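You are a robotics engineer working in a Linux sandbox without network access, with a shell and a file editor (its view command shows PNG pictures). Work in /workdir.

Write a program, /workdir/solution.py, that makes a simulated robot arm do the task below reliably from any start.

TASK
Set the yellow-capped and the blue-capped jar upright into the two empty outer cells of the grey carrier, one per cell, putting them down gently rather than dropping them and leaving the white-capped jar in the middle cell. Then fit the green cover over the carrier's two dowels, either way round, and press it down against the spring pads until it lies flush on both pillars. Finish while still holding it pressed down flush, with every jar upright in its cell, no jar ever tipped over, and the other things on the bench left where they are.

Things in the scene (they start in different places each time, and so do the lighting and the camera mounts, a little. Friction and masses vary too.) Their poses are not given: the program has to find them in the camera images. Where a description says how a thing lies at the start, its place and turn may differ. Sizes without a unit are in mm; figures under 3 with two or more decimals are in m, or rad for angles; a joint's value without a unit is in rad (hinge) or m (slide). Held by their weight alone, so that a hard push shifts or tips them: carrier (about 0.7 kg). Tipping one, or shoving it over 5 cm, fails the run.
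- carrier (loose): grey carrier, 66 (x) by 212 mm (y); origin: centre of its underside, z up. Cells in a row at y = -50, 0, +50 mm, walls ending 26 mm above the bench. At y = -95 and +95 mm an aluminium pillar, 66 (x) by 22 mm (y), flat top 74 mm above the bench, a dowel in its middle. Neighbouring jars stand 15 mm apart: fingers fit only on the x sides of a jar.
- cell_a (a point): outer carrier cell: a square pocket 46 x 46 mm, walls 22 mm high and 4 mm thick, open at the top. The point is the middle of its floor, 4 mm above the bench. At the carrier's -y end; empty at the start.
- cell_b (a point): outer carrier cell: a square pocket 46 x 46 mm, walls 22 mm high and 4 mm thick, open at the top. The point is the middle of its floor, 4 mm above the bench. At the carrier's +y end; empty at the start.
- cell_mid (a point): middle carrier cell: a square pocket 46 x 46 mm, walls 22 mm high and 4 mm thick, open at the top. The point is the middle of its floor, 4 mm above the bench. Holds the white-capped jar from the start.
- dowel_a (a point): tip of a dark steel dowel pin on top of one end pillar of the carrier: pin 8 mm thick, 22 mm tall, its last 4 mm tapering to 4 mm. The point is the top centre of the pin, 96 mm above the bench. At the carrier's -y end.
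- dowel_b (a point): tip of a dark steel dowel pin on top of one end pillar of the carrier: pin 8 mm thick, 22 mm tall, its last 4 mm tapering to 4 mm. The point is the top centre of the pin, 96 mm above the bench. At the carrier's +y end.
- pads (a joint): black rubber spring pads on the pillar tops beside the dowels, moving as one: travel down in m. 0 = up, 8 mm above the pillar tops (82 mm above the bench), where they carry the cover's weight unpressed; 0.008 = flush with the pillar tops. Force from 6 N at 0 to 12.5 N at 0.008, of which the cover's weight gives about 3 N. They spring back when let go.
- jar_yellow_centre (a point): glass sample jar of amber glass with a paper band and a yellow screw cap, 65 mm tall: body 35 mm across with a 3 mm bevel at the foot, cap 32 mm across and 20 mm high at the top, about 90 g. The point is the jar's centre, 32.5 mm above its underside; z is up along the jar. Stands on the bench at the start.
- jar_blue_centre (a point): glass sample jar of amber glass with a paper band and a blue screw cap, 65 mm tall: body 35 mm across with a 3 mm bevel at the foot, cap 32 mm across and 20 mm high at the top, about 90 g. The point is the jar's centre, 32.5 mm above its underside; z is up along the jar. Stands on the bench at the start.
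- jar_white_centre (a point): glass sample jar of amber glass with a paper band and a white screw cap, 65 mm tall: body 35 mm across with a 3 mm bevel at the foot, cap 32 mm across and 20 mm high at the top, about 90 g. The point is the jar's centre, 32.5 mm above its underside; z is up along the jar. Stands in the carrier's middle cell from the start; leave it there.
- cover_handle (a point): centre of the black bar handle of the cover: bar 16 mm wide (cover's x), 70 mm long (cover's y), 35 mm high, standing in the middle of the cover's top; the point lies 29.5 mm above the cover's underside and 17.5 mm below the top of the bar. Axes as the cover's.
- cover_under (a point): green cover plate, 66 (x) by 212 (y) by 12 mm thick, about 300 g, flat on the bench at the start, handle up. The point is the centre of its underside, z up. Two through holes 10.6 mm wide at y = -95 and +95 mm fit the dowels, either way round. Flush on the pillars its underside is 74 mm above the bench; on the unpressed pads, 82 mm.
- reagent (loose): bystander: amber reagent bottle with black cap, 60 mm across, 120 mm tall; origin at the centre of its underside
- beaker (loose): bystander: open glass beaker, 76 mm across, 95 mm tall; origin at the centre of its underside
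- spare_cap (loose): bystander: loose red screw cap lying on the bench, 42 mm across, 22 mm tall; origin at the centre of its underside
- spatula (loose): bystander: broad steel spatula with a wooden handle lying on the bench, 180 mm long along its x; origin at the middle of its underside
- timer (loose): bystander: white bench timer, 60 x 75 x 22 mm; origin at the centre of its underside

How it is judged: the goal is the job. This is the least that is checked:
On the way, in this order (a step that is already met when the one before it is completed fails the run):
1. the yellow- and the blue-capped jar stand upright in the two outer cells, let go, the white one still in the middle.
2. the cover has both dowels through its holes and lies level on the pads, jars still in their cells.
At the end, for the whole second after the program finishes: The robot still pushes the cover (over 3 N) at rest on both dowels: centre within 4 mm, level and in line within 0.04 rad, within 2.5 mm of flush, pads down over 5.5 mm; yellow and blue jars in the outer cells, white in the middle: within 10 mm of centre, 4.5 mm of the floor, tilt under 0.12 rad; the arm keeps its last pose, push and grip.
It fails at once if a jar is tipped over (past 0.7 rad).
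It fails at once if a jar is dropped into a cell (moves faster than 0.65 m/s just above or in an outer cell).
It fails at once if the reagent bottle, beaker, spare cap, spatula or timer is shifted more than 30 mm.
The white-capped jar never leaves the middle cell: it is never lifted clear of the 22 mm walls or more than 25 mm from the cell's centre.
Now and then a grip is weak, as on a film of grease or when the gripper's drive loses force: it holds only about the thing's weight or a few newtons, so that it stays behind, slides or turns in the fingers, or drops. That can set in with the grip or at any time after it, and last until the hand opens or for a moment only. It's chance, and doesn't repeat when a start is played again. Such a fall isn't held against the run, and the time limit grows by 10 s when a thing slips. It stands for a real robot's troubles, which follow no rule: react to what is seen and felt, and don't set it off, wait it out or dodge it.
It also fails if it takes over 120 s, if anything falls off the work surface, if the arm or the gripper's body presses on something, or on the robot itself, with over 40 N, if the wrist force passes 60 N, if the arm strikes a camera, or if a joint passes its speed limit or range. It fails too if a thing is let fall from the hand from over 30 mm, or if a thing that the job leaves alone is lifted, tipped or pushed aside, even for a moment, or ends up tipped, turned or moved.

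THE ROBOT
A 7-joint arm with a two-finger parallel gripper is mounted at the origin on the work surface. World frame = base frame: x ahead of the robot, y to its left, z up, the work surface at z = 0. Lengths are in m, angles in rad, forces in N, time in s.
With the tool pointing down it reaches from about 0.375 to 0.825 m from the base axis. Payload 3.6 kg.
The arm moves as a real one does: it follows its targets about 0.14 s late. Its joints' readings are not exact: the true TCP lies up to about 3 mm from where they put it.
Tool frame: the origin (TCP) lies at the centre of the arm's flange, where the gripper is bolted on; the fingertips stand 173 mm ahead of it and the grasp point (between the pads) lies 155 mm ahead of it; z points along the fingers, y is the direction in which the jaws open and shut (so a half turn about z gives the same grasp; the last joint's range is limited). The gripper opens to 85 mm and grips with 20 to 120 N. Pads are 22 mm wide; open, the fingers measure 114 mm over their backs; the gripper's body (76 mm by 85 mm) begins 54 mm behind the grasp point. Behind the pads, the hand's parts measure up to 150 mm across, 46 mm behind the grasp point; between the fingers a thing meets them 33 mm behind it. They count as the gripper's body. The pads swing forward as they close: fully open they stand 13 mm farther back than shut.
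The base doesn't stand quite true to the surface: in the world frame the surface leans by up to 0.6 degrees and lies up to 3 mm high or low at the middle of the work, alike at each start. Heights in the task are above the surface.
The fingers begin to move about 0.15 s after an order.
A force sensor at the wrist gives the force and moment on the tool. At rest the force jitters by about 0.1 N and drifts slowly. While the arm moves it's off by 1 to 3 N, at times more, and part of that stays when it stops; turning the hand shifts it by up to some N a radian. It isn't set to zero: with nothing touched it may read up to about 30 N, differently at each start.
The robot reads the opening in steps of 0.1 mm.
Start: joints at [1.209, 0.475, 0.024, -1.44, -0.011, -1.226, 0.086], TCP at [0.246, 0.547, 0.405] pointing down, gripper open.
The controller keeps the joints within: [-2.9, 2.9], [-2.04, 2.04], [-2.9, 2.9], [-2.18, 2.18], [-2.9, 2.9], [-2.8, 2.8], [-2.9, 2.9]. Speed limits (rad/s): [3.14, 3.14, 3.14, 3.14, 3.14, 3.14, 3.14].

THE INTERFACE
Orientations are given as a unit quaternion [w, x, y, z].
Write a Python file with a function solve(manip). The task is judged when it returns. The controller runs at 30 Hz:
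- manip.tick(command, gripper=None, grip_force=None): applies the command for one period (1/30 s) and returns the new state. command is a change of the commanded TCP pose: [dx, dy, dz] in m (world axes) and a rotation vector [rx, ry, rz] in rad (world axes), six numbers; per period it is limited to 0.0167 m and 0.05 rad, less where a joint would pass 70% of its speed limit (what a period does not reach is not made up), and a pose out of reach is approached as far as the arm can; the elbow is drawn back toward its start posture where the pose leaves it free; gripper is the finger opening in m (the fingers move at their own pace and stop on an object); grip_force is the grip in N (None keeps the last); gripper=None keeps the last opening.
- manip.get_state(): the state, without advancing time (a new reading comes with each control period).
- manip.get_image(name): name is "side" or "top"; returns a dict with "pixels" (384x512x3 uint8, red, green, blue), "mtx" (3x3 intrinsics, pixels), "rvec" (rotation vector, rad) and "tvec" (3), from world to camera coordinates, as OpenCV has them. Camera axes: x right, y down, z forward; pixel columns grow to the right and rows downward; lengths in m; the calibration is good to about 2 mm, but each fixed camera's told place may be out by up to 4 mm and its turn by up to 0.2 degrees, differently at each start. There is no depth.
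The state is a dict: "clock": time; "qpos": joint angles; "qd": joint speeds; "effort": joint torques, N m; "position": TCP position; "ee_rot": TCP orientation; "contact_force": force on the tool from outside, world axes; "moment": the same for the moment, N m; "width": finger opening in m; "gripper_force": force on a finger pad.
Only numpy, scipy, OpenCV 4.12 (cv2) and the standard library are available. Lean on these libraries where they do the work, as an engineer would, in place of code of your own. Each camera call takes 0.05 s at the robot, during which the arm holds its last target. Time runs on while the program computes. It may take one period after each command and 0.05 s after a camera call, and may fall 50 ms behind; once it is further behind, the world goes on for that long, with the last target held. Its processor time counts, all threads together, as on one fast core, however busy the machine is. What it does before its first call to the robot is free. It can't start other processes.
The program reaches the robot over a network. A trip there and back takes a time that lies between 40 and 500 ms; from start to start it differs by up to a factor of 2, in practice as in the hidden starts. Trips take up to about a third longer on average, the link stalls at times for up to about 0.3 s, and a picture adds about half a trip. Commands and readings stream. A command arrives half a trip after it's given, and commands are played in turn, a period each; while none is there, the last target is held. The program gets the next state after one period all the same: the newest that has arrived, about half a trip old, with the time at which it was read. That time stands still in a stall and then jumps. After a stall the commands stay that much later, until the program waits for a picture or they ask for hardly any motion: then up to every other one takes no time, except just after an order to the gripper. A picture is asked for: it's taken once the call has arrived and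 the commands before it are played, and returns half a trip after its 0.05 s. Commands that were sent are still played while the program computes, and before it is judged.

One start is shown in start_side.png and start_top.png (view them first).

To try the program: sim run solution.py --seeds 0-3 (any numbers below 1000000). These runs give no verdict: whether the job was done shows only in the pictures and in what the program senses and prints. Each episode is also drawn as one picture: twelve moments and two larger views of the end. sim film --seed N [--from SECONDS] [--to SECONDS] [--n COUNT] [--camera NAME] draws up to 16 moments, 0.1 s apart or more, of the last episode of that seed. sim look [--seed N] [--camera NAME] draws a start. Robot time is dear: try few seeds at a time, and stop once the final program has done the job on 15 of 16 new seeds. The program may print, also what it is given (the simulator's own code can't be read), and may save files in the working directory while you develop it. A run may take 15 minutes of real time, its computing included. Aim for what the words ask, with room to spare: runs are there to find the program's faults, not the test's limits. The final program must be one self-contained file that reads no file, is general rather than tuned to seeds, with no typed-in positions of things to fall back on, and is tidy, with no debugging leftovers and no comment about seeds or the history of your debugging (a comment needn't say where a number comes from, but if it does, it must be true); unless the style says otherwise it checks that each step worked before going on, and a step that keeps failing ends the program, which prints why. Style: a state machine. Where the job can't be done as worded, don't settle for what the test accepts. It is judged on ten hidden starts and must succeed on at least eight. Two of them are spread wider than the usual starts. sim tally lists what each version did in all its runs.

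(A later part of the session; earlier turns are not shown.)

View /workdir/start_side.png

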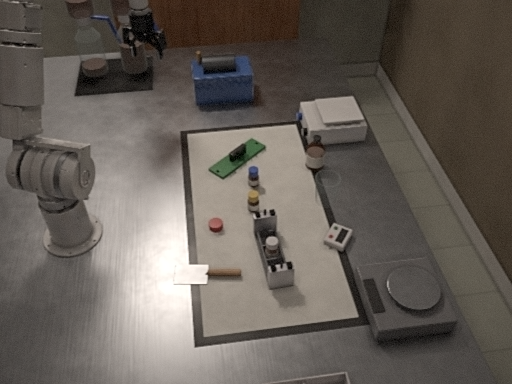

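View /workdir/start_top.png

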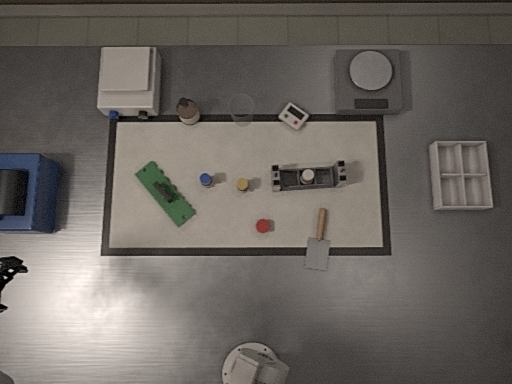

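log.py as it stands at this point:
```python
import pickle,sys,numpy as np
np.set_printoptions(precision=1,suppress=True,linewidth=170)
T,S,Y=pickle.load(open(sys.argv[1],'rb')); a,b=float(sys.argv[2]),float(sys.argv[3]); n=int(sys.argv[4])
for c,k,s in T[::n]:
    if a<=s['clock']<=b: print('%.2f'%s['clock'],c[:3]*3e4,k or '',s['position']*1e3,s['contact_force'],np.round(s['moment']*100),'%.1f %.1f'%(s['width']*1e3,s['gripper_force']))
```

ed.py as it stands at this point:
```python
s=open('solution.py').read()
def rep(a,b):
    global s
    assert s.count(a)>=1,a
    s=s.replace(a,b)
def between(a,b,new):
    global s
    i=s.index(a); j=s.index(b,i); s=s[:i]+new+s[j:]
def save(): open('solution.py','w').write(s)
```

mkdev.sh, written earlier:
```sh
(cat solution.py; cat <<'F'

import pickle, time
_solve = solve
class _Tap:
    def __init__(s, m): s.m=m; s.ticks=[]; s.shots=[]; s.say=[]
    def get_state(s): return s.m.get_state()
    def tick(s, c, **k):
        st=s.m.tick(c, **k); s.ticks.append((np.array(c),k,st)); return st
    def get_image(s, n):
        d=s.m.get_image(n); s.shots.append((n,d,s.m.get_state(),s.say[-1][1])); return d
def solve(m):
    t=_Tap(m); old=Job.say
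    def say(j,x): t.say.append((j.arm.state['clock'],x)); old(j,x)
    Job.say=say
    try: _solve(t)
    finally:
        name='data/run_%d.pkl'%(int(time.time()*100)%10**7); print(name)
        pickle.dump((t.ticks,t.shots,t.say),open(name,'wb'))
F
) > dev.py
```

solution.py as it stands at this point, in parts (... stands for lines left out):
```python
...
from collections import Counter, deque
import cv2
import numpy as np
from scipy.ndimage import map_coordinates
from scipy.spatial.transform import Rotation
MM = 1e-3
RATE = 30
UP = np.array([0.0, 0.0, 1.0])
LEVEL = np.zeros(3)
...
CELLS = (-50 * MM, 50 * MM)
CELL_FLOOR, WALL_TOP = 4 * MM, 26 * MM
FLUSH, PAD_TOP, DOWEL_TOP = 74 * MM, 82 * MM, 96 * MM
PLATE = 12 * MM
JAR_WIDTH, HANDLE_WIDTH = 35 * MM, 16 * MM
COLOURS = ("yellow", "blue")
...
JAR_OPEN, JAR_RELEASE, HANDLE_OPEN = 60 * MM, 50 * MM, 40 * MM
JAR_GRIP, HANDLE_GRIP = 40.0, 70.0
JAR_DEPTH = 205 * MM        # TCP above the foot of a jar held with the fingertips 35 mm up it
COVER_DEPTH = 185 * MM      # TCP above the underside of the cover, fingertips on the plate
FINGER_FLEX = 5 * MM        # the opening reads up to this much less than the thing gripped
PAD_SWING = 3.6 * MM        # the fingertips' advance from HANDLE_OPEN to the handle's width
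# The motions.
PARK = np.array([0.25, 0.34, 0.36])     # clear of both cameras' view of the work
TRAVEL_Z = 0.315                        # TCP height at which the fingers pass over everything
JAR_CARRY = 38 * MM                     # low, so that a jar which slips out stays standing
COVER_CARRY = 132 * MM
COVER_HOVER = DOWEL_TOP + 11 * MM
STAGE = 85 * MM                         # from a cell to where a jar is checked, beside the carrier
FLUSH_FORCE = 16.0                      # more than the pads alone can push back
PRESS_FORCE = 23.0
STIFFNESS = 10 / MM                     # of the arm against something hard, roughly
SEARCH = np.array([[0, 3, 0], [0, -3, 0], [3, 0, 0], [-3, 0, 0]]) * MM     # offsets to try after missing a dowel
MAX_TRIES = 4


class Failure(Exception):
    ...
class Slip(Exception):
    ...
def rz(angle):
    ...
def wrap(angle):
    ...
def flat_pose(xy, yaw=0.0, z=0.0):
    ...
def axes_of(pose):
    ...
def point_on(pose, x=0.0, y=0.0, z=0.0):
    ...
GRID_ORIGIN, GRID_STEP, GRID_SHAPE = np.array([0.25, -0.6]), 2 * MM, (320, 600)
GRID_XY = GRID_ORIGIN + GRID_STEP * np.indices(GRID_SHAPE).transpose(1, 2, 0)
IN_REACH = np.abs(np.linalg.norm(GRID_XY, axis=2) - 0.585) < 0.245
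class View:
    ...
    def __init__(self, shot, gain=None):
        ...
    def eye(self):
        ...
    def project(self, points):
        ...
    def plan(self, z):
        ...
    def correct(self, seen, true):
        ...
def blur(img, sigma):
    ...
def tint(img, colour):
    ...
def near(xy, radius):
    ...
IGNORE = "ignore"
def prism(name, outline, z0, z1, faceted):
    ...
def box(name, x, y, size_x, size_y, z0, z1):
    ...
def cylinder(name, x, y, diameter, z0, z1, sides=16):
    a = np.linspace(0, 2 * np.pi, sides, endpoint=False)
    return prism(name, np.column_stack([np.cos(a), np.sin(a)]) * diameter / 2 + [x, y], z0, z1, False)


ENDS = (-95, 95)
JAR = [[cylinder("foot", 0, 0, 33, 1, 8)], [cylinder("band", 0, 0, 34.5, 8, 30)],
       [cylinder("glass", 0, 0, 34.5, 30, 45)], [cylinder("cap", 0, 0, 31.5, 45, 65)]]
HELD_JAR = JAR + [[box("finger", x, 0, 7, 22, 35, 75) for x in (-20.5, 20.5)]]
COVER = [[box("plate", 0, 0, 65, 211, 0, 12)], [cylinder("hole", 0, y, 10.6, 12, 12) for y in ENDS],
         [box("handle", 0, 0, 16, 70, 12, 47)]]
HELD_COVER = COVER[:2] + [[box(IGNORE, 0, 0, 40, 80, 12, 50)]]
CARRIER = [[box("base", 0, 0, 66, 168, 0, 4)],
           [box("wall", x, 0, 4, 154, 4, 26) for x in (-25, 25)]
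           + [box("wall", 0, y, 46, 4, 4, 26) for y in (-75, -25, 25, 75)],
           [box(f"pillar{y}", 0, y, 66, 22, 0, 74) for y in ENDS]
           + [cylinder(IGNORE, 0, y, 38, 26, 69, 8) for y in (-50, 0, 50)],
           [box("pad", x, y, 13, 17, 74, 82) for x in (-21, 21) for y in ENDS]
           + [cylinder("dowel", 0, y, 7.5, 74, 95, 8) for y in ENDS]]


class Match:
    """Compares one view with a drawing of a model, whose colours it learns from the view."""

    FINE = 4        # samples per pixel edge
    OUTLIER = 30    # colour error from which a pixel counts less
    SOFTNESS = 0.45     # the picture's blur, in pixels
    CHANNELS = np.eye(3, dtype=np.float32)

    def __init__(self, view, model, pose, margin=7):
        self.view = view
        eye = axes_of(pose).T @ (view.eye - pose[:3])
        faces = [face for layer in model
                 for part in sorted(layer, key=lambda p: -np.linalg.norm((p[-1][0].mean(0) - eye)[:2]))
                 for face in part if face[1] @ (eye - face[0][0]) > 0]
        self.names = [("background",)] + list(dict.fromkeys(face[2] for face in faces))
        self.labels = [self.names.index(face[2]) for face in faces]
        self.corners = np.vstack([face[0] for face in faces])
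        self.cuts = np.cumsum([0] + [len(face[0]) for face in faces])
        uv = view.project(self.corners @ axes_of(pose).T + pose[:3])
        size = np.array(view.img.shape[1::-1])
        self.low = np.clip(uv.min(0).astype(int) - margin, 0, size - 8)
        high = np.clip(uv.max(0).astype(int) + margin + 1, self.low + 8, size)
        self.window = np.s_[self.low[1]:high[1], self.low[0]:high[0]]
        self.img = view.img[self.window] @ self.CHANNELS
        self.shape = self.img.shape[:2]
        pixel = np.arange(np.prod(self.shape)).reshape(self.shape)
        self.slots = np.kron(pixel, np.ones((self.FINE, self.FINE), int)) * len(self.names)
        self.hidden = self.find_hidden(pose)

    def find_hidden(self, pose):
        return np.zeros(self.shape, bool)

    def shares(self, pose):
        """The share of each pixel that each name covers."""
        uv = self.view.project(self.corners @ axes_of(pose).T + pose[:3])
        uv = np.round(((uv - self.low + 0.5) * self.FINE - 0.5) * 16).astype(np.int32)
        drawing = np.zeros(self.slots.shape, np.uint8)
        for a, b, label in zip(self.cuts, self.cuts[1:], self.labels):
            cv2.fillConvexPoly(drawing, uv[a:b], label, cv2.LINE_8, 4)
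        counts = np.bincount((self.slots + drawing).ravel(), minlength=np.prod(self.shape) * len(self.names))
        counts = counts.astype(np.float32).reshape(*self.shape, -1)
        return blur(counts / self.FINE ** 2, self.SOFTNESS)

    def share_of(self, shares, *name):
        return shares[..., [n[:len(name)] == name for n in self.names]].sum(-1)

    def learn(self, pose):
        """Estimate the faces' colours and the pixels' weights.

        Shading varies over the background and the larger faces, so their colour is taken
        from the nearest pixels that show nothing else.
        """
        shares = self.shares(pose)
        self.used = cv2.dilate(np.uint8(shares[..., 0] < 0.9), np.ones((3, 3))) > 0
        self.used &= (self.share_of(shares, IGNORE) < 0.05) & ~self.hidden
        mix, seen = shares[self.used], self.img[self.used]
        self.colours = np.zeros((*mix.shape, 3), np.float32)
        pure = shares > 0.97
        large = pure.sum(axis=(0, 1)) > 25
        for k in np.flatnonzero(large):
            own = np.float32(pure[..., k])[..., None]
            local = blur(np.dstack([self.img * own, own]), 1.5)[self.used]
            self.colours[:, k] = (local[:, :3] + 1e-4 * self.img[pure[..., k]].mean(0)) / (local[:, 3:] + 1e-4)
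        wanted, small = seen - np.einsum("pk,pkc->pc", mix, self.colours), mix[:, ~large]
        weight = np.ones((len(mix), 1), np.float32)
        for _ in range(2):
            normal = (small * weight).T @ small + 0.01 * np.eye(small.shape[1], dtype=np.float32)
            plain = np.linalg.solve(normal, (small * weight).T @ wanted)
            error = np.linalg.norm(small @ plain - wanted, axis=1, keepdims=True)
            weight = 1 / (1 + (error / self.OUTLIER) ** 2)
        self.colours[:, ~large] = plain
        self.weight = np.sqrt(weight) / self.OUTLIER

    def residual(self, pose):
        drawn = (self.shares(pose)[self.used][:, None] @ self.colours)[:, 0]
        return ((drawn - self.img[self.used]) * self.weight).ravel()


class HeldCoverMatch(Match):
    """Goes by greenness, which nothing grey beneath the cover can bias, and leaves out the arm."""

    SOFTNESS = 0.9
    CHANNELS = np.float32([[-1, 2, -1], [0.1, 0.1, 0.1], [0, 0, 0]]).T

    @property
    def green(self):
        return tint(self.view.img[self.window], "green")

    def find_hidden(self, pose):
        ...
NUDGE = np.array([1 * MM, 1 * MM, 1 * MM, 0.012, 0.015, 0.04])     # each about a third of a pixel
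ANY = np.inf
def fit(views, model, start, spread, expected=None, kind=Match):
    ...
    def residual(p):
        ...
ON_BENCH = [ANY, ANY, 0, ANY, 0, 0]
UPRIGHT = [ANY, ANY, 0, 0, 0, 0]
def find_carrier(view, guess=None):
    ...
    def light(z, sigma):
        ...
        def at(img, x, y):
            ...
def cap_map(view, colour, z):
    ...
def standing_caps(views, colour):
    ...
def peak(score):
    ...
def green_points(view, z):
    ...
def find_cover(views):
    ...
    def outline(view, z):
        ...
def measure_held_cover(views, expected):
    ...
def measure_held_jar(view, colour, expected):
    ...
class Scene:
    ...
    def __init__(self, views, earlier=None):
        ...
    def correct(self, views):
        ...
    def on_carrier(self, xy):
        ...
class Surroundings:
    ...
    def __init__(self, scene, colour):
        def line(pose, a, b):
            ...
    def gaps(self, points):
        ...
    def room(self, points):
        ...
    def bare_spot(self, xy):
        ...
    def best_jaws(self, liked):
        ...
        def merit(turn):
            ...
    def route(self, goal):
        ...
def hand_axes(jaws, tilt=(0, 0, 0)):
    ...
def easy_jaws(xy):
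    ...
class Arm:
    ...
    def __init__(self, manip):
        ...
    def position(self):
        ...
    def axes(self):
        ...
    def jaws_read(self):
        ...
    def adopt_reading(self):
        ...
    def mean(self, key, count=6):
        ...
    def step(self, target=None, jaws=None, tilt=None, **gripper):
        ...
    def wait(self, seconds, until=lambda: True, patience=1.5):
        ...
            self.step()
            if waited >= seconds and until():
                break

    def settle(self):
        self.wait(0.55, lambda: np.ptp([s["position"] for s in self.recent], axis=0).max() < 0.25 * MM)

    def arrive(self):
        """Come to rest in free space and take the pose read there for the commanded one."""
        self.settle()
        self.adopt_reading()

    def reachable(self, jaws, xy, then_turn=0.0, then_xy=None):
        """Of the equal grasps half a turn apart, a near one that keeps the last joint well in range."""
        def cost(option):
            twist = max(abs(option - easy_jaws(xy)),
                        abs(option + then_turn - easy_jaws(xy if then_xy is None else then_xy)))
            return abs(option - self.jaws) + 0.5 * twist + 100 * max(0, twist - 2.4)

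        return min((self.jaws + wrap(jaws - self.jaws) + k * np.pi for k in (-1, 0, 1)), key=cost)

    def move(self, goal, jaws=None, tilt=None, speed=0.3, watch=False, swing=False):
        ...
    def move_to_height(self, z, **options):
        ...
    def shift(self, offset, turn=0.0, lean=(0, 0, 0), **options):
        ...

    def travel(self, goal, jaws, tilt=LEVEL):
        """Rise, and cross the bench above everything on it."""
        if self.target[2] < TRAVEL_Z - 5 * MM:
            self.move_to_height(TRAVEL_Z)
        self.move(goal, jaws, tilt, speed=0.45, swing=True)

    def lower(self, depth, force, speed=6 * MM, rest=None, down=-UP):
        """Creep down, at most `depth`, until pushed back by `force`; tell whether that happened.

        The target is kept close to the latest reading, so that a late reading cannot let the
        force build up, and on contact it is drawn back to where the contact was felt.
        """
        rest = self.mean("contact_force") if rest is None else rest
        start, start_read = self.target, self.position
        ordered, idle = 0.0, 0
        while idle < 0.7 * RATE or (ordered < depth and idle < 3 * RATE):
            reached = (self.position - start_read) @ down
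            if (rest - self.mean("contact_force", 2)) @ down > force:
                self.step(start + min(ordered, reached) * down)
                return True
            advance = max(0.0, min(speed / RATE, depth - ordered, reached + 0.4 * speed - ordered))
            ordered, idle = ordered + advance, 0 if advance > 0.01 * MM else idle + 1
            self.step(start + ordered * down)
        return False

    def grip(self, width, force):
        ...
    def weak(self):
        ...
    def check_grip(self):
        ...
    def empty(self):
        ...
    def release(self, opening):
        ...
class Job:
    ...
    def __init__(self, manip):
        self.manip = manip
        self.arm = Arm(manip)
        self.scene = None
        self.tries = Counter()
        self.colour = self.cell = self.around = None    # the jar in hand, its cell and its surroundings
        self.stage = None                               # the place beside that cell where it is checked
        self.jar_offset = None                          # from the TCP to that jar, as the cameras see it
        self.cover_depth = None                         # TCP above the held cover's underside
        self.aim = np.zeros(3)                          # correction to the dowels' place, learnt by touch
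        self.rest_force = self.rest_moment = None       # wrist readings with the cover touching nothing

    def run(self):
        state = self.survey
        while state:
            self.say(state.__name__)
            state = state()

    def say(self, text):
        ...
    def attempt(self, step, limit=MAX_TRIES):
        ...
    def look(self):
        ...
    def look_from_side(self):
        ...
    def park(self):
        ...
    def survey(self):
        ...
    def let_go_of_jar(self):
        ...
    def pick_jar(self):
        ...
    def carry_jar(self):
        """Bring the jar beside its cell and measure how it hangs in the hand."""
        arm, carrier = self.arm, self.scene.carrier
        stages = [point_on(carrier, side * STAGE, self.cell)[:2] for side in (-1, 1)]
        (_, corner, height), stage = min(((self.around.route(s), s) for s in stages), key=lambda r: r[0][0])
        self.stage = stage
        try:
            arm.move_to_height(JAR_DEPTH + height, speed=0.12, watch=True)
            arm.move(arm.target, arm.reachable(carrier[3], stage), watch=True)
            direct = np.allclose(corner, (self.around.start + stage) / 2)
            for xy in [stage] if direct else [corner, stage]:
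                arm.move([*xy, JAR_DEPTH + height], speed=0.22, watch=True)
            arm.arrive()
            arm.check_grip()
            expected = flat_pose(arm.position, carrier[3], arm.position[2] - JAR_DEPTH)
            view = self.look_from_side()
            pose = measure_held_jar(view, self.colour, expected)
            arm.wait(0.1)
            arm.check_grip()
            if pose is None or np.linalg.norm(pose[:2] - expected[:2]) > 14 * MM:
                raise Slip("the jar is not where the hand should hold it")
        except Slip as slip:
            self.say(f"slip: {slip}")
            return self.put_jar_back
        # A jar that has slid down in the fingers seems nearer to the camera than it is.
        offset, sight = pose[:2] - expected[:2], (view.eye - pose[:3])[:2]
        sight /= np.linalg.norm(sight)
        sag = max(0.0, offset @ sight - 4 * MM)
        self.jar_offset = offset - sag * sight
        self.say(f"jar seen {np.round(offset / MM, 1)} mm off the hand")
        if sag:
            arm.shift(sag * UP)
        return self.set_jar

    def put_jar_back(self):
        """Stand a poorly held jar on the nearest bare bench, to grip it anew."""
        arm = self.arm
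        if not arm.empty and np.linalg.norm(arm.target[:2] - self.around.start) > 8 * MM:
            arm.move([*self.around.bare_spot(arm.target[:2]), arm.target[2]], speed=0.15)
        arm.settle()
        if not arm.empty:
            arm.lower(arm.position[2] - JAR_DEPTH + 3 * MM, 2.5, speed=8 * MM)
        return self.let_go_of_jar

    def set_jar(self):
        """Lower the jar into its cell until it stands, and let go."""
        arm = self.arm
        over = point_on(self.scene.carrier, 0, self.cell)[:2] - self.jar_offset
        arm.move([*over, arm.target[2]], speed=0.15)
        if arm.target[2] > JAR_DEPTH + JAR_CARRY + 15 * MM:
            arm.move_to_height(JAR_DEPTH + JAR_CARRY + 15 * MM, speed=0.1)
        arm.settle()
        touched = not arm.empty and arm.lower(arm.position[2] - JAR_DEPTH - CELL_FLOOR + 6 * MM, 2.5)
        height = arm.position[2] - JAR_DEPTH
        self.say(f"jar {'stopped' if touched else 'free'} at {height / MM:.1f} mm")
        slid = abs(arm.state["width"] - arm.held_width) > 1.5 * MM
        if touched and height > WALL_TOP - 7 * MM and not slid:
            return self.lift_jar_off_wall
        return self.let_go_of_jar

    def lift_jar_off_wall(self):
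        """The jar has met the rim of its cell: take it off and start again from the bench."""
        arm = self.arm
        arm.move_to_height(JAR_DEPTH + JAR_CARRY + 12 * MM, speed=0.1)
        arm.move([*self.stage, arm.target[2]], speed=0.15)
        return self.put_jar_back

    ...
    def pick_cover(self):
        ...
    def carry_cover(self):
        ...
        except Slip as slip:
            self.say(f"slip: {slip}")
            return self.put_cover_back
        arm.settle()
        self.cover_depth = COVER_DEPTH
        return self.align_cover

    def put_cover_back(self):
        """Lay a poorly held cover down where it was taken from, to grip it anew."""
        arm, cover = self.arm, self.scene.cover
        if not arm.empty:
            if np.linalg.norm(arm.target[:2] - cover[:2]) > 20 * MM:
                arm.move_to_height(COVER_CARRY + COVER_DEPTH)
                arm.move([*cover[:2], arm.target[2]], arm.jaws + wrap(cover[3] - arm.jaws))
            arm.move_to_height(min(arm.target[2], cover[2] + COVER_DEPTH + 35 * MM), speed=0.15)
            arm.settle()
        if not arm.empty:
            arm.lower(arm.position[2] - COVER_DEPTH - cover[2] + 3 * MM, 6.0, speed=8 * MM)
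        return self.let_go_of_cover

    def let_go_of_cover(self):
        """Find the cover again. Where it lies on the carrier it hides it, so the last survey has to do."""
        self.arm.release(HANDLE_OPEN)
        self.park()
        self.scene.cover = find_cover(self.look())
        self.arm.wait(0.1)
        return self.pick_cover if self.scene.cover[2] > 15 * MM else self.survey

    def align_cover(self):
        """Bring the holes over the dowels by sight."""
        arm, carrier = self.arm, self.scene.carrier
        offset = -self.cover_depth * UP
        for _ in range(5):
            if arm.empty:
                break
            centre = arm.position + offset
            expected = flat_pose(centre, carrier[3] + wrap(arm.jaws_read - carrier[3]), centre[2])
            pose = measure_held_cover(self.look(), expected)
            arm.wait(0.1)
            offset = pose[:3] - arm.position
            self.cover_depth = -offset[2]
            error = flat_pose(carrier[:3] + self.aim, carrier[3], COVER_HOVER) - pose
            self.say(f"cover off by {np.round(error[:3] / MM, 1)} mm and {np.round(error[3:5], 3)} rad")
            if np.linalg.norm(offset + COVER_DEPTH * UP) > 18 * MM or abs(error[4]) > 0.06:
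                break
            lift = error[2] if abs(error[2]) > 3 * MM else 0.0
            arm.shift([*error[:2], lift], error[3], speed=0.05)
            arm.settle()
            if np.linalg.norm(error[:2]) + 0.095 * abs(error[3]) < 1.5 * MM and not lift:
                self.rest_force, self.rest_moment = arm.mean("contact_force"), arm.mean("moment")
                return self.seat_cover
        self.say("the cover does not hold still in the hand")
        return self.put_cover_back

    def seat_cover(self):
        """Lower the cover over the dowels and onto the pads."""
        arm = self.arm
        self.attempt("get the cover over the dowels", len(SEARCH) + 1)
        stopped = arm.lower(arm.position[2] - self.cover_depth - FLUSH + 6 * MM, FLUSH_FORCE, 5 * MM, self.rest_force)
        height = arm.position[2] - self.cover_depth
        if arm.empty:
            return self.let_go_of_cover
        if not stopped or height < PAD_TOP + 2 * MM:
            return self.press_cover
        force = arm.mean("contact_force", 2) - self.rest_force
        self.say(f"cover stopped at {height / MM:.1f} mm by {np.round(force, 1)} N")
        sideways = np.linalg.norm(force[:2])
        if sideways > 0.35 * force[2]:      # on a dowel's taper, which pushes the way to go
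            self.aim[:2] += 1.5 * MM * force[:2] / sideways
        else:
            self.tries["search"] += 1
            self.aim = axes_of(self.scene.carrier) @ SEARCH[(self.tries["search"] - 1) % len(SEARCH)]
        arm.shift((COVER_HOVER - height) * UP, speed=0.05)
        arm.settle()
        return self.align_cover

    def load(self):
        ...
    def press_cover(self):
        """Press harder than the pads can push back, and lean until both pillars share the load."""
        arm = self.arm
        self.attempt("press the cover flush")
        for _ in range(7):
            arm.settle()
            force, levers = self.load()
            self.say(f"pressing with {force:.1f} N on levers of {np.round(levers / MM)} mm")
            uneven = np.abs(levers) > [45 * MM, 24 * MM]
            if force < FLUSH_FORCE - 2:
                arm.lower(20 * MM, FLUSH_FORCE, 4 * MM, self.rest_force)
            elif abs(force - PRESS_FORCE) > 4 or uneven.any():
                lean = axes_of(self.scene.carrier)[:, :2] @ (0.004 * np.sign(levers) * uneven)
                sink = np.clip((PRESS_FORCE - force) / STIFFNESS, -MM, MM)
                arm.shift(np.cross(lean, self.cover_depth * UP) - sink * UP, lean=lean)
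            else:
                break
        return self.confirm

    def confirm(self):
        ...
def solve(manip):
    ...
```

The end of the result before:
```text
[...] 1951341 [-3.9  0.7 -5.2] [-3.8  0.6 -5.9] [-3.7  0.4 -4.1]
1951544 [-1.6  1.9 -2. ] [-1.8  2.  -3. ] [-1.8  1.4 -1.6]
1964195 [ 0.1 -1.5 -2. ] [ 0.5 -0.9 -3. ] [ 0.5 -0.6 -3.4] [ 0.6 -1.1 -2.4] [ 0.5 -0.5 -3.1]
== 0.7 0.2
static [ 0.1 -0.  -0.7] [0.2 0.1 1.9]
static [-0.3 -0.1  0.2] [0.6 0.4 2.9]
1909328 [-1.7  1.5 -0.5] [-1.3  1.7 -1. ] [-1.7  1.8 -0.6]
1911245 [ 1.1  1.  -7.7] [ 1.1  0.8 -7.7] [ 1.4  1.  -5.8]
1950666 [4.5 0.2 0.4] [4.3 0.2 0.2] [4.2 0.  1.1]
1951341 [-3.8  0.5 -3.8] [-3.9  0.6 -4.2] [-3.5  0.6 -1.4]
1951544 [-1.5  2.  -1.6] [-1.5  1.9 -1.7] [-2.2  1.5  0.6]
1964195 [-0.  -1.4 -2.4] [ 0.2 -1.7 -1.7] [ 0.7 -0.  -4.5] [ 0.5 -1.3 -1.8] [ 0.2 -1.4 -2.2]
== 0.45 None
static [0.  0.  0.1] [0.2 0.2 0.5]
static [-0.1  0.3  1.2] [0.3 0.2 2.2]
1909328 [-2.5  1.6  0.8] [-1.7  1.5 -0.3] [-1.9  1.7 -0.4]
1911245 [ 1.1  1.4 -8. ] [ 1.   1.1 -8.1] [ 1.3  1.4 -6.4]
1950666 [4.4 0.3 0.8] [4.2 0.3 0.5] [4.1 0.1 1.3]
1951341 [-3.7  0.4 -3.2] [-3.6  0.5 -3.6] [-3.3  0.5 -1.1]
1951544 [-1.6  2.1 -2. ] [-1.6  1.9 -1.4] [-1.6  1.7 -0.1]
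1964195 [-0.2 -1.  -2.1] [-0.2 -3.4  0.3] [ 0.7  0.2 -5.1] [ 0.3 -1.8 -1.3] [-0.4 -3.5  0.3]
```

```bash
cd /workdir; python3 - <<'E'
import pickle,glob,numpy as np
np.set_printoptions(precision=1,suppress=True)
for f in sorted(glob.glob('data/run_19*')):
    T,S,Y=pickle.load(open(f,'rb')); t=[c for c,x in Y if x=='carry_cover'][-1]; s=[s for _,_,s in T if s['clock']<=t][-1]
    print(f,'grip',s['position']*1e3,'end',T[-1][2]['position']*1e3)
E
python3 log.py data/run_1911245.pkl 57.8 61 3
```

```text
data/run_1909328.pkl grip [518.6 169.3 184.1] end [626.2 -66.3 259.4]
data/run_1911245.pkl grip [487.8 210.9 184.1] end [ 492.1 -125.7  267. ]
data/run_1950666.pkl grip [497.1 273.9 182.6] end [ 517.7 -211.5  259.4]
data/run_1951341.pkl grip [461.8 329.4 183.7] end [ 593.9 -117.8  260.7]
data/run_1951544.pkl grip [524.  340.5 183.8] end [ 676.4 -155.   261. ]
data/run_1964195.pkl grip [477.9  28.8 186.8] end [ 513.8 -245.8  293.6]
57.83 [ 0.   0.  88.8]  [487.4 210.3 239.5] [  7.4  10.6 -23. ] [ 20. -34. -11.] 15.1 68.8
57.93 [  0.2 -11.4   0. ]  [487.5 210.4 261.4] [  8.5  11.5 -23.3] [ 19. -34. -11.] 15.1 68.8
58.03 [  1.2 -75.6   0. ]  [487.5 210.4 282.8] [  8.6  11.2 -22.5] [ 20. -34. -11.] 15.1 68.8
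58.13 [   2.  -131.5    0. ]  [487.5 210.4 300.6] [  7.8  11.1 -22.5] [ 19. -33. -11.] 15.1 68.8
58.23 [   2.8 -179.3    0. ]  [487.5 210.3 311.6] [  8.5  10.9 -22.2] [ 19. -35. -11.] 15.1 68.8
58.33 [   3.4 -218.9    0. ]  [487.  209.8 315. ] [  8.1  11.5 -23.2] [ 20. -33. -11.] 15.1 68.8
58.43 [   3.9 -250.3    0. ]  [487.  208.3 316.9] [  6.8  14.5 -22.8] [ 56. -18. -10.] 15.1 68.9
58.53 [   4.2 -273.5    0. ]  [487.9 196.3 317.1] [  6.8  10.9 -23.6] [ 22. -33. -12.] 15.1 68.9
58.63 [   4.5 -288.5    0. ]  [488.4 179.8 317.2] [  7.1  12.2 -23.1] [ 24. -34. -12.] 15.1 68.9
58.73 [   4.6 -295.3    0. ]  [489.  159.2 317.2] [  7.   11.6 -22.9] [ 26. -33. -12.] 15.1 68.9
58.83 [   4.5 -293.9    0. ]  [489.7 135.3 317.2] [  8.2  11.7 -22.9] [ 26. -32. -12.] 15.1 68.8
58.93 [   4.4 -284.4    0. ]  [490.4 108.9 317.3] [  8.3  12.1 -23.8] [ 25. -33. -12.] 15.1 68.8
59.03 [   4.1 -266.7    0. ]  [491.2  80.8 317.3] [  6.7  11.8 -23. ] [ 24. -35. -12.] 15.1 68.8
59.13 [   3.7 -240.7    0. ]  [491.9  51.6 317.3] [  7.6  10.8 -22.4] [ 24. -34. -12.] 15.1 68.8
59.23 [   3.2 -206.6    0. ]  [492.5  22.  317.3] [  6.7  12.2 -23. ] [ 25. -34. -11.] 15.1 68.8
59.33 [   2.5 -164.3    0. ]  [492.9  -7.8 317.3] [  6.4  11.7 -23.2] [ 27. -36. -12.] 15.1 68.5
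59.43 [   1.8 -113.8    0. ]  [491.7 -37.9 317.4] [  7.1  12.8 -21. ] [ 49. -51. -12.] 14.7 73.1
59.53 [  0.9 -55.1   0. ]  [490.6 -63.5 318.3] [  5.9  11.3 -23.8] [ 31. -34. -13.] 14.7 72.1
59.63 [0. 0. 0.]  [490.9 -84.8 318.6] [  6.   11.4 -23.3] [ 21. -34. -12.] 14.7 72.1
59.73 [0. 0. 0.]  [ 490.9 -102.5  318.7] [  6.5  11.1 -23.2] [ 22. -34. -12.] 14.7 72.1
59.83 [0. 0. 0.]  [ 491.  -115.4  318.7] [  5.6  10.6 -23.2] [ 20. -34. -12.] 14.7 72.1
59.93 [0. 0. 0.]  [ 491.2 -122.7  318.5] [  6.1  10.8 -23.2] [ 20. -34. -13.] 14.7 72.1
60.03 [0. 0. 0.]  [ 491.8 -124.5  317.8] [  6.   11.8 -23.7] [ 27. -35. -12.] 14.7 72.1
60.13 [0. 0. 0.]  [ 492.2 -124.6  317.1] [  6.3  11.8 -23.7] [ 28. -35. -13.] 14.7 72.1
60.23 [0. 0. 0.]  [ 492.5 -124.6  316.6] [  5.9  12.3 -23.4] [ 28. -35. -12.] 14.7 72.1
60.33 [0. 0. 0.]  [ 492.6 -124.6  316.3] [  6.2  11.9 -23.3] [ 29. -34. -13.] 14.7 72.1
60.43 [0. 0. 0.]  [ 492.7 -124.6  316.2] [  5.9  12.1 -23.3] [ 30. -34. -13.] 14.7 72.1
```

```bash
cd /workdir; python3 - <<'E'
from ed import *
rep("SOFTNESS = 0.9\n","SOFTNESS = 0.8\n"); rep("[0.1, 0.1, 0.1]","[0.12, 0.12, 0.12]")
between("    def arrive","    def reachable",'''    def arrive(self):
        """Come to rest in free space, and go on from the pose read there if the arm fell short."""
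        self.settle()
        turn = (self.axes * hand_axes(self.jaws, self.tilt).inv()).magnitude()
        if np.linalg.norm(self.position - self.target) > 3 * MM or turn > 0.02:
            self.adopt_reading()

''')
between("    def lower(","    def grip(",'''    def lower(self, depth, force, speed=6 * MM, rest=None, down=-UP, push=0.0):
        """Creep down, at most `depth`, until pushed back by `force`; tell whether that happened.

        `force` may be a function of the TCP's height. The target is kept close to the latest
        reading, so that a late reading cannot let the force build up, and on contact it is
        drawn back to `push` beyond where the contact was felt.
        """
        rest = self.mean("contact_force") if rest is None else rest
        start, lead = self.target, min(0.5 * speed, 3 * MM)
        ordered, idle = 0.0, 0
        while idle < (0.7 if ordered > depth - 0.1 * MM else 3) * RATE:
            reached = (self.position - start) @ down
            if (rest - self.mean("contact_force", 2)) @ down > (force(self.position[2]) if callable(force) else force):
                self.step(start + min(ordered, reached + push) * down)
                return True
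            advance = max(0.0, min(speed / RATE, depth - ordered, reached + lead - ordered))
            ordered, idle = ordered + advance, 0 if advance > 0.01 * MM else idle + 1
            self.step(start + ordered * down)
        return False

''')
rep('''        state = self.survey
        while''','''        self.arm.wait(0.9)      # the first commands bring the arm onto the controller's own target
        self.arm.adopt_reading()
        state = self.survey
        while''')
between("    def put_cover_back","    def let_go_of_cover",'''    def put_cover_back(self):
        """Lay a poorly held cover down where it was taken from, to grip it anew."""
        arm, cover = self.arm, self.scene.cover
        arm.wait(0.3)
        if not arm.empty and np.linalg.norm(arm.target[:2] - cover[:2]) > 20 * MM:
            arm.move_to_height(max(COVER_CARRY, cover[2] + 60 * MM) + COVER_DEPTH)
            arm.move([*cover[:2], arm.target[2]], arm.jaws + wrap(cover[3] - arm.jaws))
        if not arm.empty:
            arm.move_to_height(min(arm.target[2], cover[2] + COVER_DEPTH + 40 * MM), speed=0.15)
            arm.settle()
        if not arm.empty:
            arm.lower(arm.position[2] - COVER_DEPTH - cover[2] + 4 * MM, 6.0, speed=8 * MM)
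        return self.let_go_of_cover

''')
between("    def align_cover","        height = arm.position[2] - self.cover_depth",'''    def align_cover(self):
        """Bring the holes over the dowels by sight, going by the mean of two looks that agree."""
        arm, carrier = self.arm, self.scene.carrier
        holds = []      # the cover's pose less the hand's, at each look
        for look in range(4):
            if arm.empty:
                return self.let_go_of_cover
            hand = flat_pose(arm.position, carrier[3] + wrap(arm.jaws_read - carrier[3]), arm.position[2])
            holds.append(measure_held_cover(self.look(), hand - flat_pose((0, 0), 0, self.cover_depth)) - hand)
            arm.wait(0.1)
            change = np.abs(holds[-1] - holds[look - 1])[:3]
            hold = np.mean(holds[-2:], axis=0) if change[2] < 4 * MM else holds[-1]
            self.cover_depth = -hold[2]
            self.say(f"cover seen {np.round((holds[-1][:3] + COVER_DEPTH * UP) / MM, 1)} mm off the hand, "
                     f"tilted by {hold[4]:.3f} rad")
            if np.linalg.norm(hold[:3] + COVER_DEPTH * UP) > 21 * MM or abs(hold[4]) > 0.08:
                self.say("slip: the cover has moved too far in the hand")
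                return self.put_cover_back
            goal = flat_pose(carrier[:3] + self.aim, carrier[3], COVER_HOVER) - hold
            arm.move(goal[:3], arm.jaws + wrap(goal[3] - arm.jaws), speed=0.05)
            arm.settle()
            if look and np.all(change < [1.5 * MM, 1.5 * MM, 4 * MM]):
                break
        self.rest_force, self.rest_moment = arm.mean("contact_force"), arm.mean("moment")
        return self.seat_cover

    def seat_cover(self):
        """Lower the cover over the dowels and down against the pads."""
        arm = self.arm
        self.attempt("get the cover over the dowels", len(SEARCH) + 1)
        on_pads = PAD_TOP + 3 * MM
        stopped = arm.lower(arm.position[2] - self.cover_depth - FLUSH + 6 * MM,
                            lambda z: JAM_FORCE if z - self.cover_depth > on_pads else FLUSH_FORCE,
                            5 * MM, self.rest_force, push=0.6 * MM)
''')
rep("height < PAD_TOP + 2 * MM:","height < on_pads:")
rep("4 * MM, self.rest_force)","4 * MM, self.rest_force, push=0.6 * MM)")
rep("FLUSH_FORCE = 16.0 ","JAM_FORCE = 10.0                        # more than the dowels rub with when the cover is in line\nFLUSH_FORCE = 16.0 ")
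rep("speed=0.22, watch","speed=0.2, watch")
rep("        sag = max(0.0, offset @ sight - 4 * MM)\n        self.jar_offset = offset - sag * sight\n","        self.jar_sag = max(0.0, offset @ sight - 4 * MM)\n        self.jar_offset = offset - self.jar_sag * sight\n")
rep("        if sag:\n            arm.shift(sag * UP)","        if self.jar_sag:\n            arm.shift(self.jar_sag * UP)")
rep("        self.cover_depth = None ","        self.jar_sag = 0.0                              # how far that jar seems to have slid down\n        self.cover_depth = None ")
rep("        height = arm.position[2] - JAR_DEPTH\n","        height = arm.position[2] - JAR_DEPTH - self.jar_sag\n")
rep('''        if arm.target[2] > JAR_DEPTH + JAR_CARRY + 15 * MM:
            arm.move_to_height(JAR_DEPTH + JAR_CARRY + 15 * MM, speed=0.1)
''','''        arm.move_to_height(JAR_DEPTH + JAR_CARRY + self.jar_sag, speed=0.1)
''')
rep("arm.move_to_height(JAR_DEPTH + JAR_CARRY + 12 * MM, speed=0.1)","arm.shift(34 * MM * UP, speed=0.1)")
rep('''arm.target[2]], speed=0.15)
        arm.settle()
        if not arm.empty:
            arm.lower(arm.position[2] - JAR_DEPTH + 3''','''arm.target[2]], speed=0.15)
            arm.move_to_height(JAR_DEPTH + JAR_CARRY, speed=0.1)
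        arm.settle()
        if not arm.empty:
            arm.lower(arm.position[2] - JAR_DEPTH + 3''')
save()
E
sh mkdev.sh; sim run dev.py --seeds 3; sim run dev.py --seeds 6-9
```

```text
seed 3: ran (76.15 s, 1.47 s of it while the program computed)
  peaks (forces smoothed over 0.04 s; joint_speed as a share of its limit): {'wrist_N': 23.58, 'joint_speed': 0.37}
  printed:
       0.9 s  survey
       2.1 s  pick_jar
       7.6 s  carry_jar
      12.5 s  jar seen [ 1.8 -1.3] mm off the hand
      12.5 s  set_jar
      20.3 s  jar stopped at 5.9 mm
      20.3 s  let_go_of_jar
      23.8 s  survey
      24.9 s  pick_jar
      30.7 s  carry_jar
      36.1 s  jar seen [ 1.  -1.2] mm off the hand
      36.1 s  set_jar
      43.5 s  jar stopped at 6.5 mm
      43.5 s  let_go_of_jar
      46.8 s  survey
      47.9 s  pick_cover
      57.7 s  carry_cover
      62.0 s  align_cover
      62.8 s  cover seen [-0.1 -1.5 -4.3] mm off the hand, tilted by -0.002 rad
      65.7 s  cover seen [ 0.7 -0.8 -5.6] mm off the hand, tilted by -0.001 rad
      66.4 s  seat_cover
      73.3 s  press_cover
      73.9 s  pressing with 24.9 N on levers of [-22.   9.] mm
      73.9 s  confirm
      74.7 s  cover [0.4 0.4 1.5] mm and [-0. -0.] rad from flush, 25.2 N
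      74.7 s  done: holding the cover pressed flush
    data/run_2008508.pkl
seed 3 drawn, picture: /workdir/pics/film_22_3.png
1 run
seed 6: ran (78.8 s, 2.39 s of it while the program computed)
  peaks (forces smoothed over 0.04 s; joint_speed as a share of its limit): {'wrist_N': 19.31, 'joint_speed': 0.46}
  printed:
       1.0 s  survey
       2.6 s  pick_jar
       8.6 s  carry_jar
      13.3 s  jar seen [ 2.4 -0.7] mm off the hand
      13.3 s  set_jar
      20.8 s  jar stopped at 5.6 mm
      20.8 s  let_go_of_jar
      24.6 s  survey
      26.1 s  pick_jar
      31.0 s  carry_jar
      35.0 s  jar seen [ 1.6 -0.2] mm off the hand
      35.0 s  set_jar
      42.6 s  jar stopped at 6.7 mm
      42.6 s  let_go_of_jar
      46.1 s  survey
      47.8 s  pick_cover
      58.3 s  carry_cover
      63.4 s  align_cover
      64.3 s  cover seen [-0.4 -0.7  0.3] mm off the hand, tilted by 0.000 rad
      67.6 s  cover seen [-0.5 -0.9  0.3] mm off the hand, tilted by 0.000 rad
      68.3 s  seat_cover
      75.8 s  press_cover
      76.4 s  pressing with 21.0 N on levers of [-41.  -8.] mm
      76.4 s  confirm
      77.3 s  cover [ 0.5 -0.3  2.6] mm and [ 0.    -0.001] rad from flush, 20.9 N
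      77.3 s  done: holding the cover pressed flush
    data/run_2041489.pkl
seed 7: ran (76.3 s, 2.85 s of it while the program computed)
  peaks (forces smoothed over 0.04 s; joint_speed as a share of its limit): {'wrist_N': 22.73, 'joint_speed': 0.3}
  printed:
       0.9 s  survey
       2.3 s  pick_jar
       7.6 s  carry_jar
      11.2 s  jar seen [-0.4 -0.6] mm off the hand
      11.2 s  set_jar
      22.9 s  jar stopped at 7.6 mm
      22.9 s  let_go_of_jar
      26.2 s  survey
      27.9 s  pick_jar
      33.6 s  carry_jar
      37.3 s  jar seen [-2.1  2.4] mm off the hand
      37.3 s  set_jar
      45.4 s  jar stopped at 6.2 mm
      45.4 s  let_go_of_jar
      48.6 s  survey
      50.1 s  pick_cover
      58.1 s  carry_cover
      62.1 s  align_cover
      63.0 s  cover seen [-0.5  3.2  0.4] mm off the hand, tilted by -0.001 rad
      65.3 s  cover seen [-1.2  3.2 -0.2] mm off the hand, tilted by -0.001 rad
      66.0 s  seat_cover
      73.4 s  press_cover
      74.0 s  pressing with 24.1 N on levers of [-12.  -6.] mm
      74.0 s  confirm
      74.8 s  cover [-0.   0.9  1.3] mm and [-0.    -0.001] rad from flush, 24.1 N
      74.8 s  done: holding the cover pressed flush
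    data/run_2041006.pkl
seed 8: ran (79.04 s, 2.67 s of it while the program computed)
  peaks (forces smoothed over 0.04 s; joint_speed as a share of its limit): {'wrist_N': 20.98, 'joint_speed': 0.56}
  printed:
       0.9 s  survey
       2.8 s  pick_jar
       8.3 s  carry_jar
      13.5 s  jar seen [-0.3 -0.8] mm off the hand
      13.5 s  set_jar
      21.8 s  jar stopped at 5.0 mm
      21.8 s  let_go_of_jar
      26.4 s  survey
      27.9 s  pick_jar
      33.5 s  carry_jar
      36.8 s  jar seen [ 0.2 -2. ] mm off the hand
      36.8 s  set_jar
      44.6 s  jar stopped at 5.8 mm
      44.6 s  let_go_of_jar
      47.7 s  survey
      49.4 s  pick_cover
      58.0 s  carry_cover
      62.7 s  align_cover
      63.7 s  cover seen [-1.9 -0.2 -1.5] mm off the hand, tilted by 0.000 rad
      67.1 s  cover seen [-1.3 -0.3 -3. ] mm off the hand, tilted by 0.000 rad
      67.8 s  seat_cover
      75.9 s  press_cover
      76.5 s  pressing with 23.6 N on levers of [-2. 23.] mm
      76.5 s  confirm
      77.5 s  cover [ 0.4 -0.   0.9] mm and [-0.    -0.001] rad from flush, 23.4 N
      77.5 s  done: holding the cover pressed flush
    data/run_2041905.pkl
seed 9: ran (74.93 s, 2.11 s of it while the program computed)
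  peaks (forces smoothed over 0.04 s; joint_speed as a share of its limit): {'wrist_N': 24.77, 'joint_speed': 0.43}
  printed:
       0.9 s  survey
       2.3 s  pick_jar
       8.3 s  carry_jar
      12.1 s  jar seen [ 1.9 -0.4] mm off the hand
      12.1 s  set_jar
      19.5 s  jar stopped at 7.0 mm
      19.5 s  let_go_of_jar
      22.9 s  survey
      24.0 s  pick_jar
      29.0 s  carry_jar
      33.6 s  jar seen [1.8 0.8] mm off the hand
      33.6 s  set_jar
      41.0 s  jar stopped at 6.4 mm
      41.0 s  let_go_of_jar
      44.2 s  survey
      45.6 s  pick_cover
      55.3 s  carry_cover
      60.4 s  align_cover
      61.2 s  cover seen [ 1.   0.7 -2. ] mm off the hand, tilted by 0.000 rad
      64.1 s  cover seen [ 1.1  0.8 -2.6] mm off the hand, tilted by 0.000 rad
      64.8 s  seat_cover
      72.0 s  press_cover
      72.7 s  pressing with 24.9 N on levers of [-26.   3.] mm
      72.7 s  confirm
      73.4 s  cover [ 0.4  0.9 -0.5] mm and [-0.  0.] rad from flush, 25.0 N
      73.4 s  done: holding the cover pressed flush
    data/run_2039043.pkl
seed 6 drawn, picture: /workdir/pics/film_26_6.png
seed 7 drawn, picture: /workdir/pics/film_26_7.png
seed 8 drawn, picture: /workdir/pics/film_26_8.png
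seed 9 drawn, picture: /workdir/pics/film_26_9.png
4 run
```

```bash
cd /workdir; cat > audit.py <<'E'
from solution import *
import pickle,sys
np.set_printoptions(precision=1,suppress=True,linewidth=190)
for f in sys.argv[1:]:
    T,S,Y=pickle.load(open(f,'rb')); sc=None; cs=[]; first=None
    for i,(n,d,s,tag) in enumerate(S):
        if tag=='survey' and n=='side':
            V=[View(S[i-1][1]),View(d)]
            try: sc=Scene(V,sc)
            except Failure as e: print(e); continue
            cs.append(sc.carrier[[0,1,3]]*1e3); last=V; first=first or V
    J=[sc.on_carrier(fit(last[:1],[JAR[-1]],flat_pose(point_on(sc.carrier,0,y),0,.004),UPRIGHT)[:2])*1e3-[0,y*1e3] for y in(-.05,0,.05)]
    print(f[-11:-4],'carrier',cs[0],'moved',cs[-1]-cs[0],'jars',*J)
    ts=[c for c,x in Y if x=='seat_cover']
    if ts:
        L=[s for _,_,s in T if s['clock']>=ts[-1]]; F=np.array([s['contact_force'] for s in L]); F-=F[:5].mean(0); z=np.array([s['position'][2] for s in L])*1e3
        h=z-z[-1]
        print('     end z %.1f  Fz at 20,16,12,10,7,5,3,1,0 mm above end:'%z[-1],np.array([F[np.abs(h-k).argmin(),2] for k in(20,16,12,10,7,5,3,1)]+[F[-1,2]]),'max side before pads %.1f'%np.linalg.norm(F[h>9,:2],axis=1).max())
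E
export OMP_NUM_THREADS=1; python3 audit.py data/run_195* data/run_20*; python3 log.py data/run_2041006.pkl 11 23 10
```

```text
1950666 carrier [ 521.8 -211.3 -324.5] moved [ 0.1 -0.   0.5] jars [-0.8  0.2] [1.3 0.1] [0.6 1.1]
     end z 259.4  Fz at 20,16,12,10,7,5,3,1,0 mm above end: [ 0.3  0.1 -0.1 -0.2  6.5  8.3 10.  11.4 22.5] max side before pads 0.6
1951341 carrier [ 590.4 -117.5 -334.3] moved [ 0.1 -0.1 -1. ] jars [-4.1 -0.2] [-0.5 -1.1] [ 0.2 -0.3]
     end z 260.7  Fz at 20,16,12,10,7,5,3,1,0 mm above end: [ 0.1  0.2  0.2  0.   6.6  8.   9.8 11.4 20.1] max side before pads 0.7
1951544 carrier [ 674.7 -153.2 -170.7] moved [ 0.1 -0.2  0.1] jars [0.8 0.1] [-2.2  0. ] [-1.5  1.3]
     end z 261.0  Fz at 20,16,12,10,7,5,3,1,0 mm above end: [-0.2 -0.1  0.2  0.6  7.   8.2  9.9 11.7 19.4] max side before pads 1.1
2008508 carrier [ 514.2 -244.9   68.2] moved [-0.2  0.   0.3] jars [ 1.  -1.2] [-0.4 -1.1] [4.1 1.3]
     end z 265.6  Fz at 20,16,12,10,7,5,3,1,0 mm above end: [ 0.3  0.1 -0.   0.2  6.7  8.1 10.2 11.7 25.8] max side before pads 0.6
2039043 carrier [ 461.5 -240.6  223.7] moved [ 0.1 -0.1  0.1] jars [ 1.2 -0.1] [1.1 0.9] [0.1 1. ]
     end z 261.7  Fz at 20,16,12,10,7,5,3,1,0 mm above end: [-0.1 -0.1 -0.4 -0.4  6.2  8.2 10.  11.2 25.1] max side before pads 0.5
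2041006 carrier [ 550.  -159.9 -217.7] moved [-0.1 -0.1  0. ] jars [-0.2  3.2] [-0.8  2.1] [-0.5  0.9]
     end z 258.7  Fz at 20,16,12,10,7,5,3,1,0 mm above end: [-0.3 -0.3  0.4  0.3  7.   8.8 10.2 11.7 24.2] max side before pads 1.6
2041489 carrier [ 567.6 -278.6  -97.9] moved [ 0.3  0.1 -0.2] jars [-4.9  0.7] [ 0.9 -0.3] [-1.  -0.1]
     end z 259.6  Fz at 20,16,12,10,7,5,3,1,0 mm above end: [ 0.2  1.   0.7  0.8  7.6  9.  10.5 12.2 20.7] max side before pads 3.5
2041905 carrier [ 549.7 -163.8  231.5] moved [-0.1  0.1  0.1] jars [ 0.3 -2.6] [ 1.  -2.1] [-0.7  1. ]
     end z 258.8  Fz at 20,16,12,10,7,5,3,1,0 mm above end: [ 0.   0.5  1.8  7.6 10.1 11.2 11.5 12.3 23.1] max side before pads 3.7
11.26 [ 50.1 -10.7   0. ]  [ 457.2 -188.8  244.7] [  3.2 -10.8   0.4] [-24.  -6.   3.] 31.1 39.7
11.59 [144.1 -30.7   0. ]  [ 462.7 -190.   244.8] [  2.7 -11.1   0.5] [-24.  -2.   4.] 31.1 39.7
11.93 [ 67.2 -14.3   0. ]  [ 501.7 -198.2  244.7] [  3.8 -11.    0.8] [-24.  -6.   3.] 31.1 39.7
12.26 [0. 0. 0.]  [ 534.5 -205.3  244.5] [  3.3 -10.7   0.6] [-25.  -5.   3.] 31.1 39.7
12.59 [0. 0. 0.]  [ 540.5 -206.6  244.8] [  2.8 -10.5   0.3] [-23.  -5.   3.] 31.1 39.7
12.93 [ 0.  0. -6.]  [ 540.8 -206.6  244.7] [  3.  -10.7   0.5] [-23.  -5.   3.] 31.1 39.7
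13.26 [ 0.   0.  -0.2]  [ 541.  -206.6  244.6] [  2.9 -10.7   0.7] [-24.  -5.   3.] 31.1 39.7
13.59 [ 0.   0.  -3.7]  [ 541.2 -206.7  244.2] [  3.1 -10.8   0.2] [-23.  -5.   3.] 31.1 39.7
13.93 [ 0.   0.  -3.4]  [ 540.7 -206.6  243. ] [  3.  -11.    0.3] [-24.  -5.   3.] 31.1 39.7
14.26 [ 0.   0.  -3.1]  [ 540.6 -206.6  241.9] [  2.8 -11.    0.6] [-24.  -5.   3.] 31.1 39.7
14.59 [ 0.   0.  -3.3]  [ 540.6 -206.5  240.7] [  3.1 -10.7   0.5] [-24.  -6.   3.] 31.1 39.7
14.93 [ 0.   0.  -3.2]  [ 540.6 -206.5  239.5] [  2.9 -10.8   0.5] [-25.  -6.   3.] 31.1 39.7
15.22 [ 0.   0.  -2.4]  [ 540.6 -206.5  238.5] [  3.4 -11.    0.4] [-24.  -5.   3.] 31.1 39.7
15.59 [ 0.   0.  -3.2]  [ 540.6 -206.5  237.3] [  2.7 -10.9   0.6] [-24.  -5.   3.] 31.1 39.7
15.93 [ 0.   0.  -3.2]  [ 540.6 -206.6  236.1] [  2.8 -10.5   0.4] [-24.  -6.   3.] 31.1 39.7
16.26 [ 0.  0. -3.]  [ 540.6 -206.5  235. ] [  3.2 -10.6   0.6] [-24.  -5.   2.] 31.1 39.7
16.59 [ 0.   0.  -3.3]  [ 540.6 -206.5  233.8] [  3.1 -10.7   0.7] [-24.  -5.   3.] 31.1 39.7
16.93 [ 0.   0.  -3.4]  [ 540.6 -206.5  232.7] [  2.8 -10.6   0.4] [-24.  -5.   3.] 31.1 39.7
17.26 [ 0.   0.  -3.4]  [ 540.6 -206.6  231.5] [  3.1 -11.    0.4] [-24.  -6.   3.] 31.1 39.7
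17.59 [ 0.   0.  -3.3]  [ 540.6 -206.5  230.3] [  3.  -10.8   0.6] [-24.  -6.   3.] 31.1 39.7
17.93 [ 0.   0.  -3.4]  [ 540.6 -206.5  229.2] [  3.1 -10.5   0.4] [-24.  -5.   3.] 31.1 39.7
18.26 [ 0.   0.  -3.5]  [ 540.6 -206.5  228. ] [  3.  -10.7   0.6] [-24.  -5.   3.] 31.1 39.7
18.59 [ 0.   0.  -3.5]  [ 540.6 -206.6  226.9] [  3.  -10.9   0.5] [-24.  -6.   3.] 31.1 39.7
18.93 [ 0.   0.  -3.4]  [ 540.6 -206.5  225.7] [  3.  -10.8   0.9] [-24.  -5.   3.] 31.1 39.7
19.26 [ 0.   0.  -3.6]  [ 540.6 -206.5  224.6] [  3.1 -11.    0.6] [-25.  -6.   3.] 31.1 39.7
19.59 [ 0.   0.  -3.6]  [ 540.6 -206.5  223.4] [  3.  -10.9   0.3] [-23.  -5.   3.] 31.1 39.7
19.93 [ 0.   0.  -3.6]  [ 540.6 -206.5  222.3] [  3.  -10.6   0.1] [-24.  -5.   3.] 31.1 39.7
20.26 [ 0.   0.  -3.4]  [ 540.6 -206.5  221.1] [  3.1 -10.7   0.5] [-24.  -5.   3.] 31.1 39.7
20.59 [ 0.   0.  -3.5]  [ 540.6 -206.5  220. ] [  3.  -10.7   0.4] [-24.  -6.   3.] 31.1 39.7
20.93 [ 0.   0.  -3.4]  [ 540.6 -206.6  218.8] [  2.9 -10.8   0.7] [-24.  -6.   3.] 31.1 39.7
21.26 [ 0.   0.  -3.2]  [ 540.6 -206.5  217.7] [  3.  -10.9   0.7] [-24.  -5.   3.] 31.1 39.7
21.59 [ 0.   0.  -3.4]  [ 540.6 -206.6  216.5] [  2.9 -10.9   0.4] [-24.  -5.   3.] 31.1 39.7
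21.93 [ 0.   0.  -3.5]  [ 540.6 -206.6  215.3] [  3.3 -10.8   0.5] [-24.  -5.   3.] 31.1 39.7
22.26 [ 0.   0.  -3.5]  [ 540.6 -206.6  214.2] [  3.3 -10.7   0.5] [-24.  -6.   3.] 31.1 39.7
22.59 [ 0.   0.  -3.4]  [ 540.6 -206.6  213.1] [  3.2 -10.7   0.6] [-23.  -5.   3.] 31.1 39.7
22.93 [0. 0. 0.]  [ 540.6 -206.6  212.5] [  3.5 -10.3   7. ] [-17.  -4.   3.] 31.1 40.6
```

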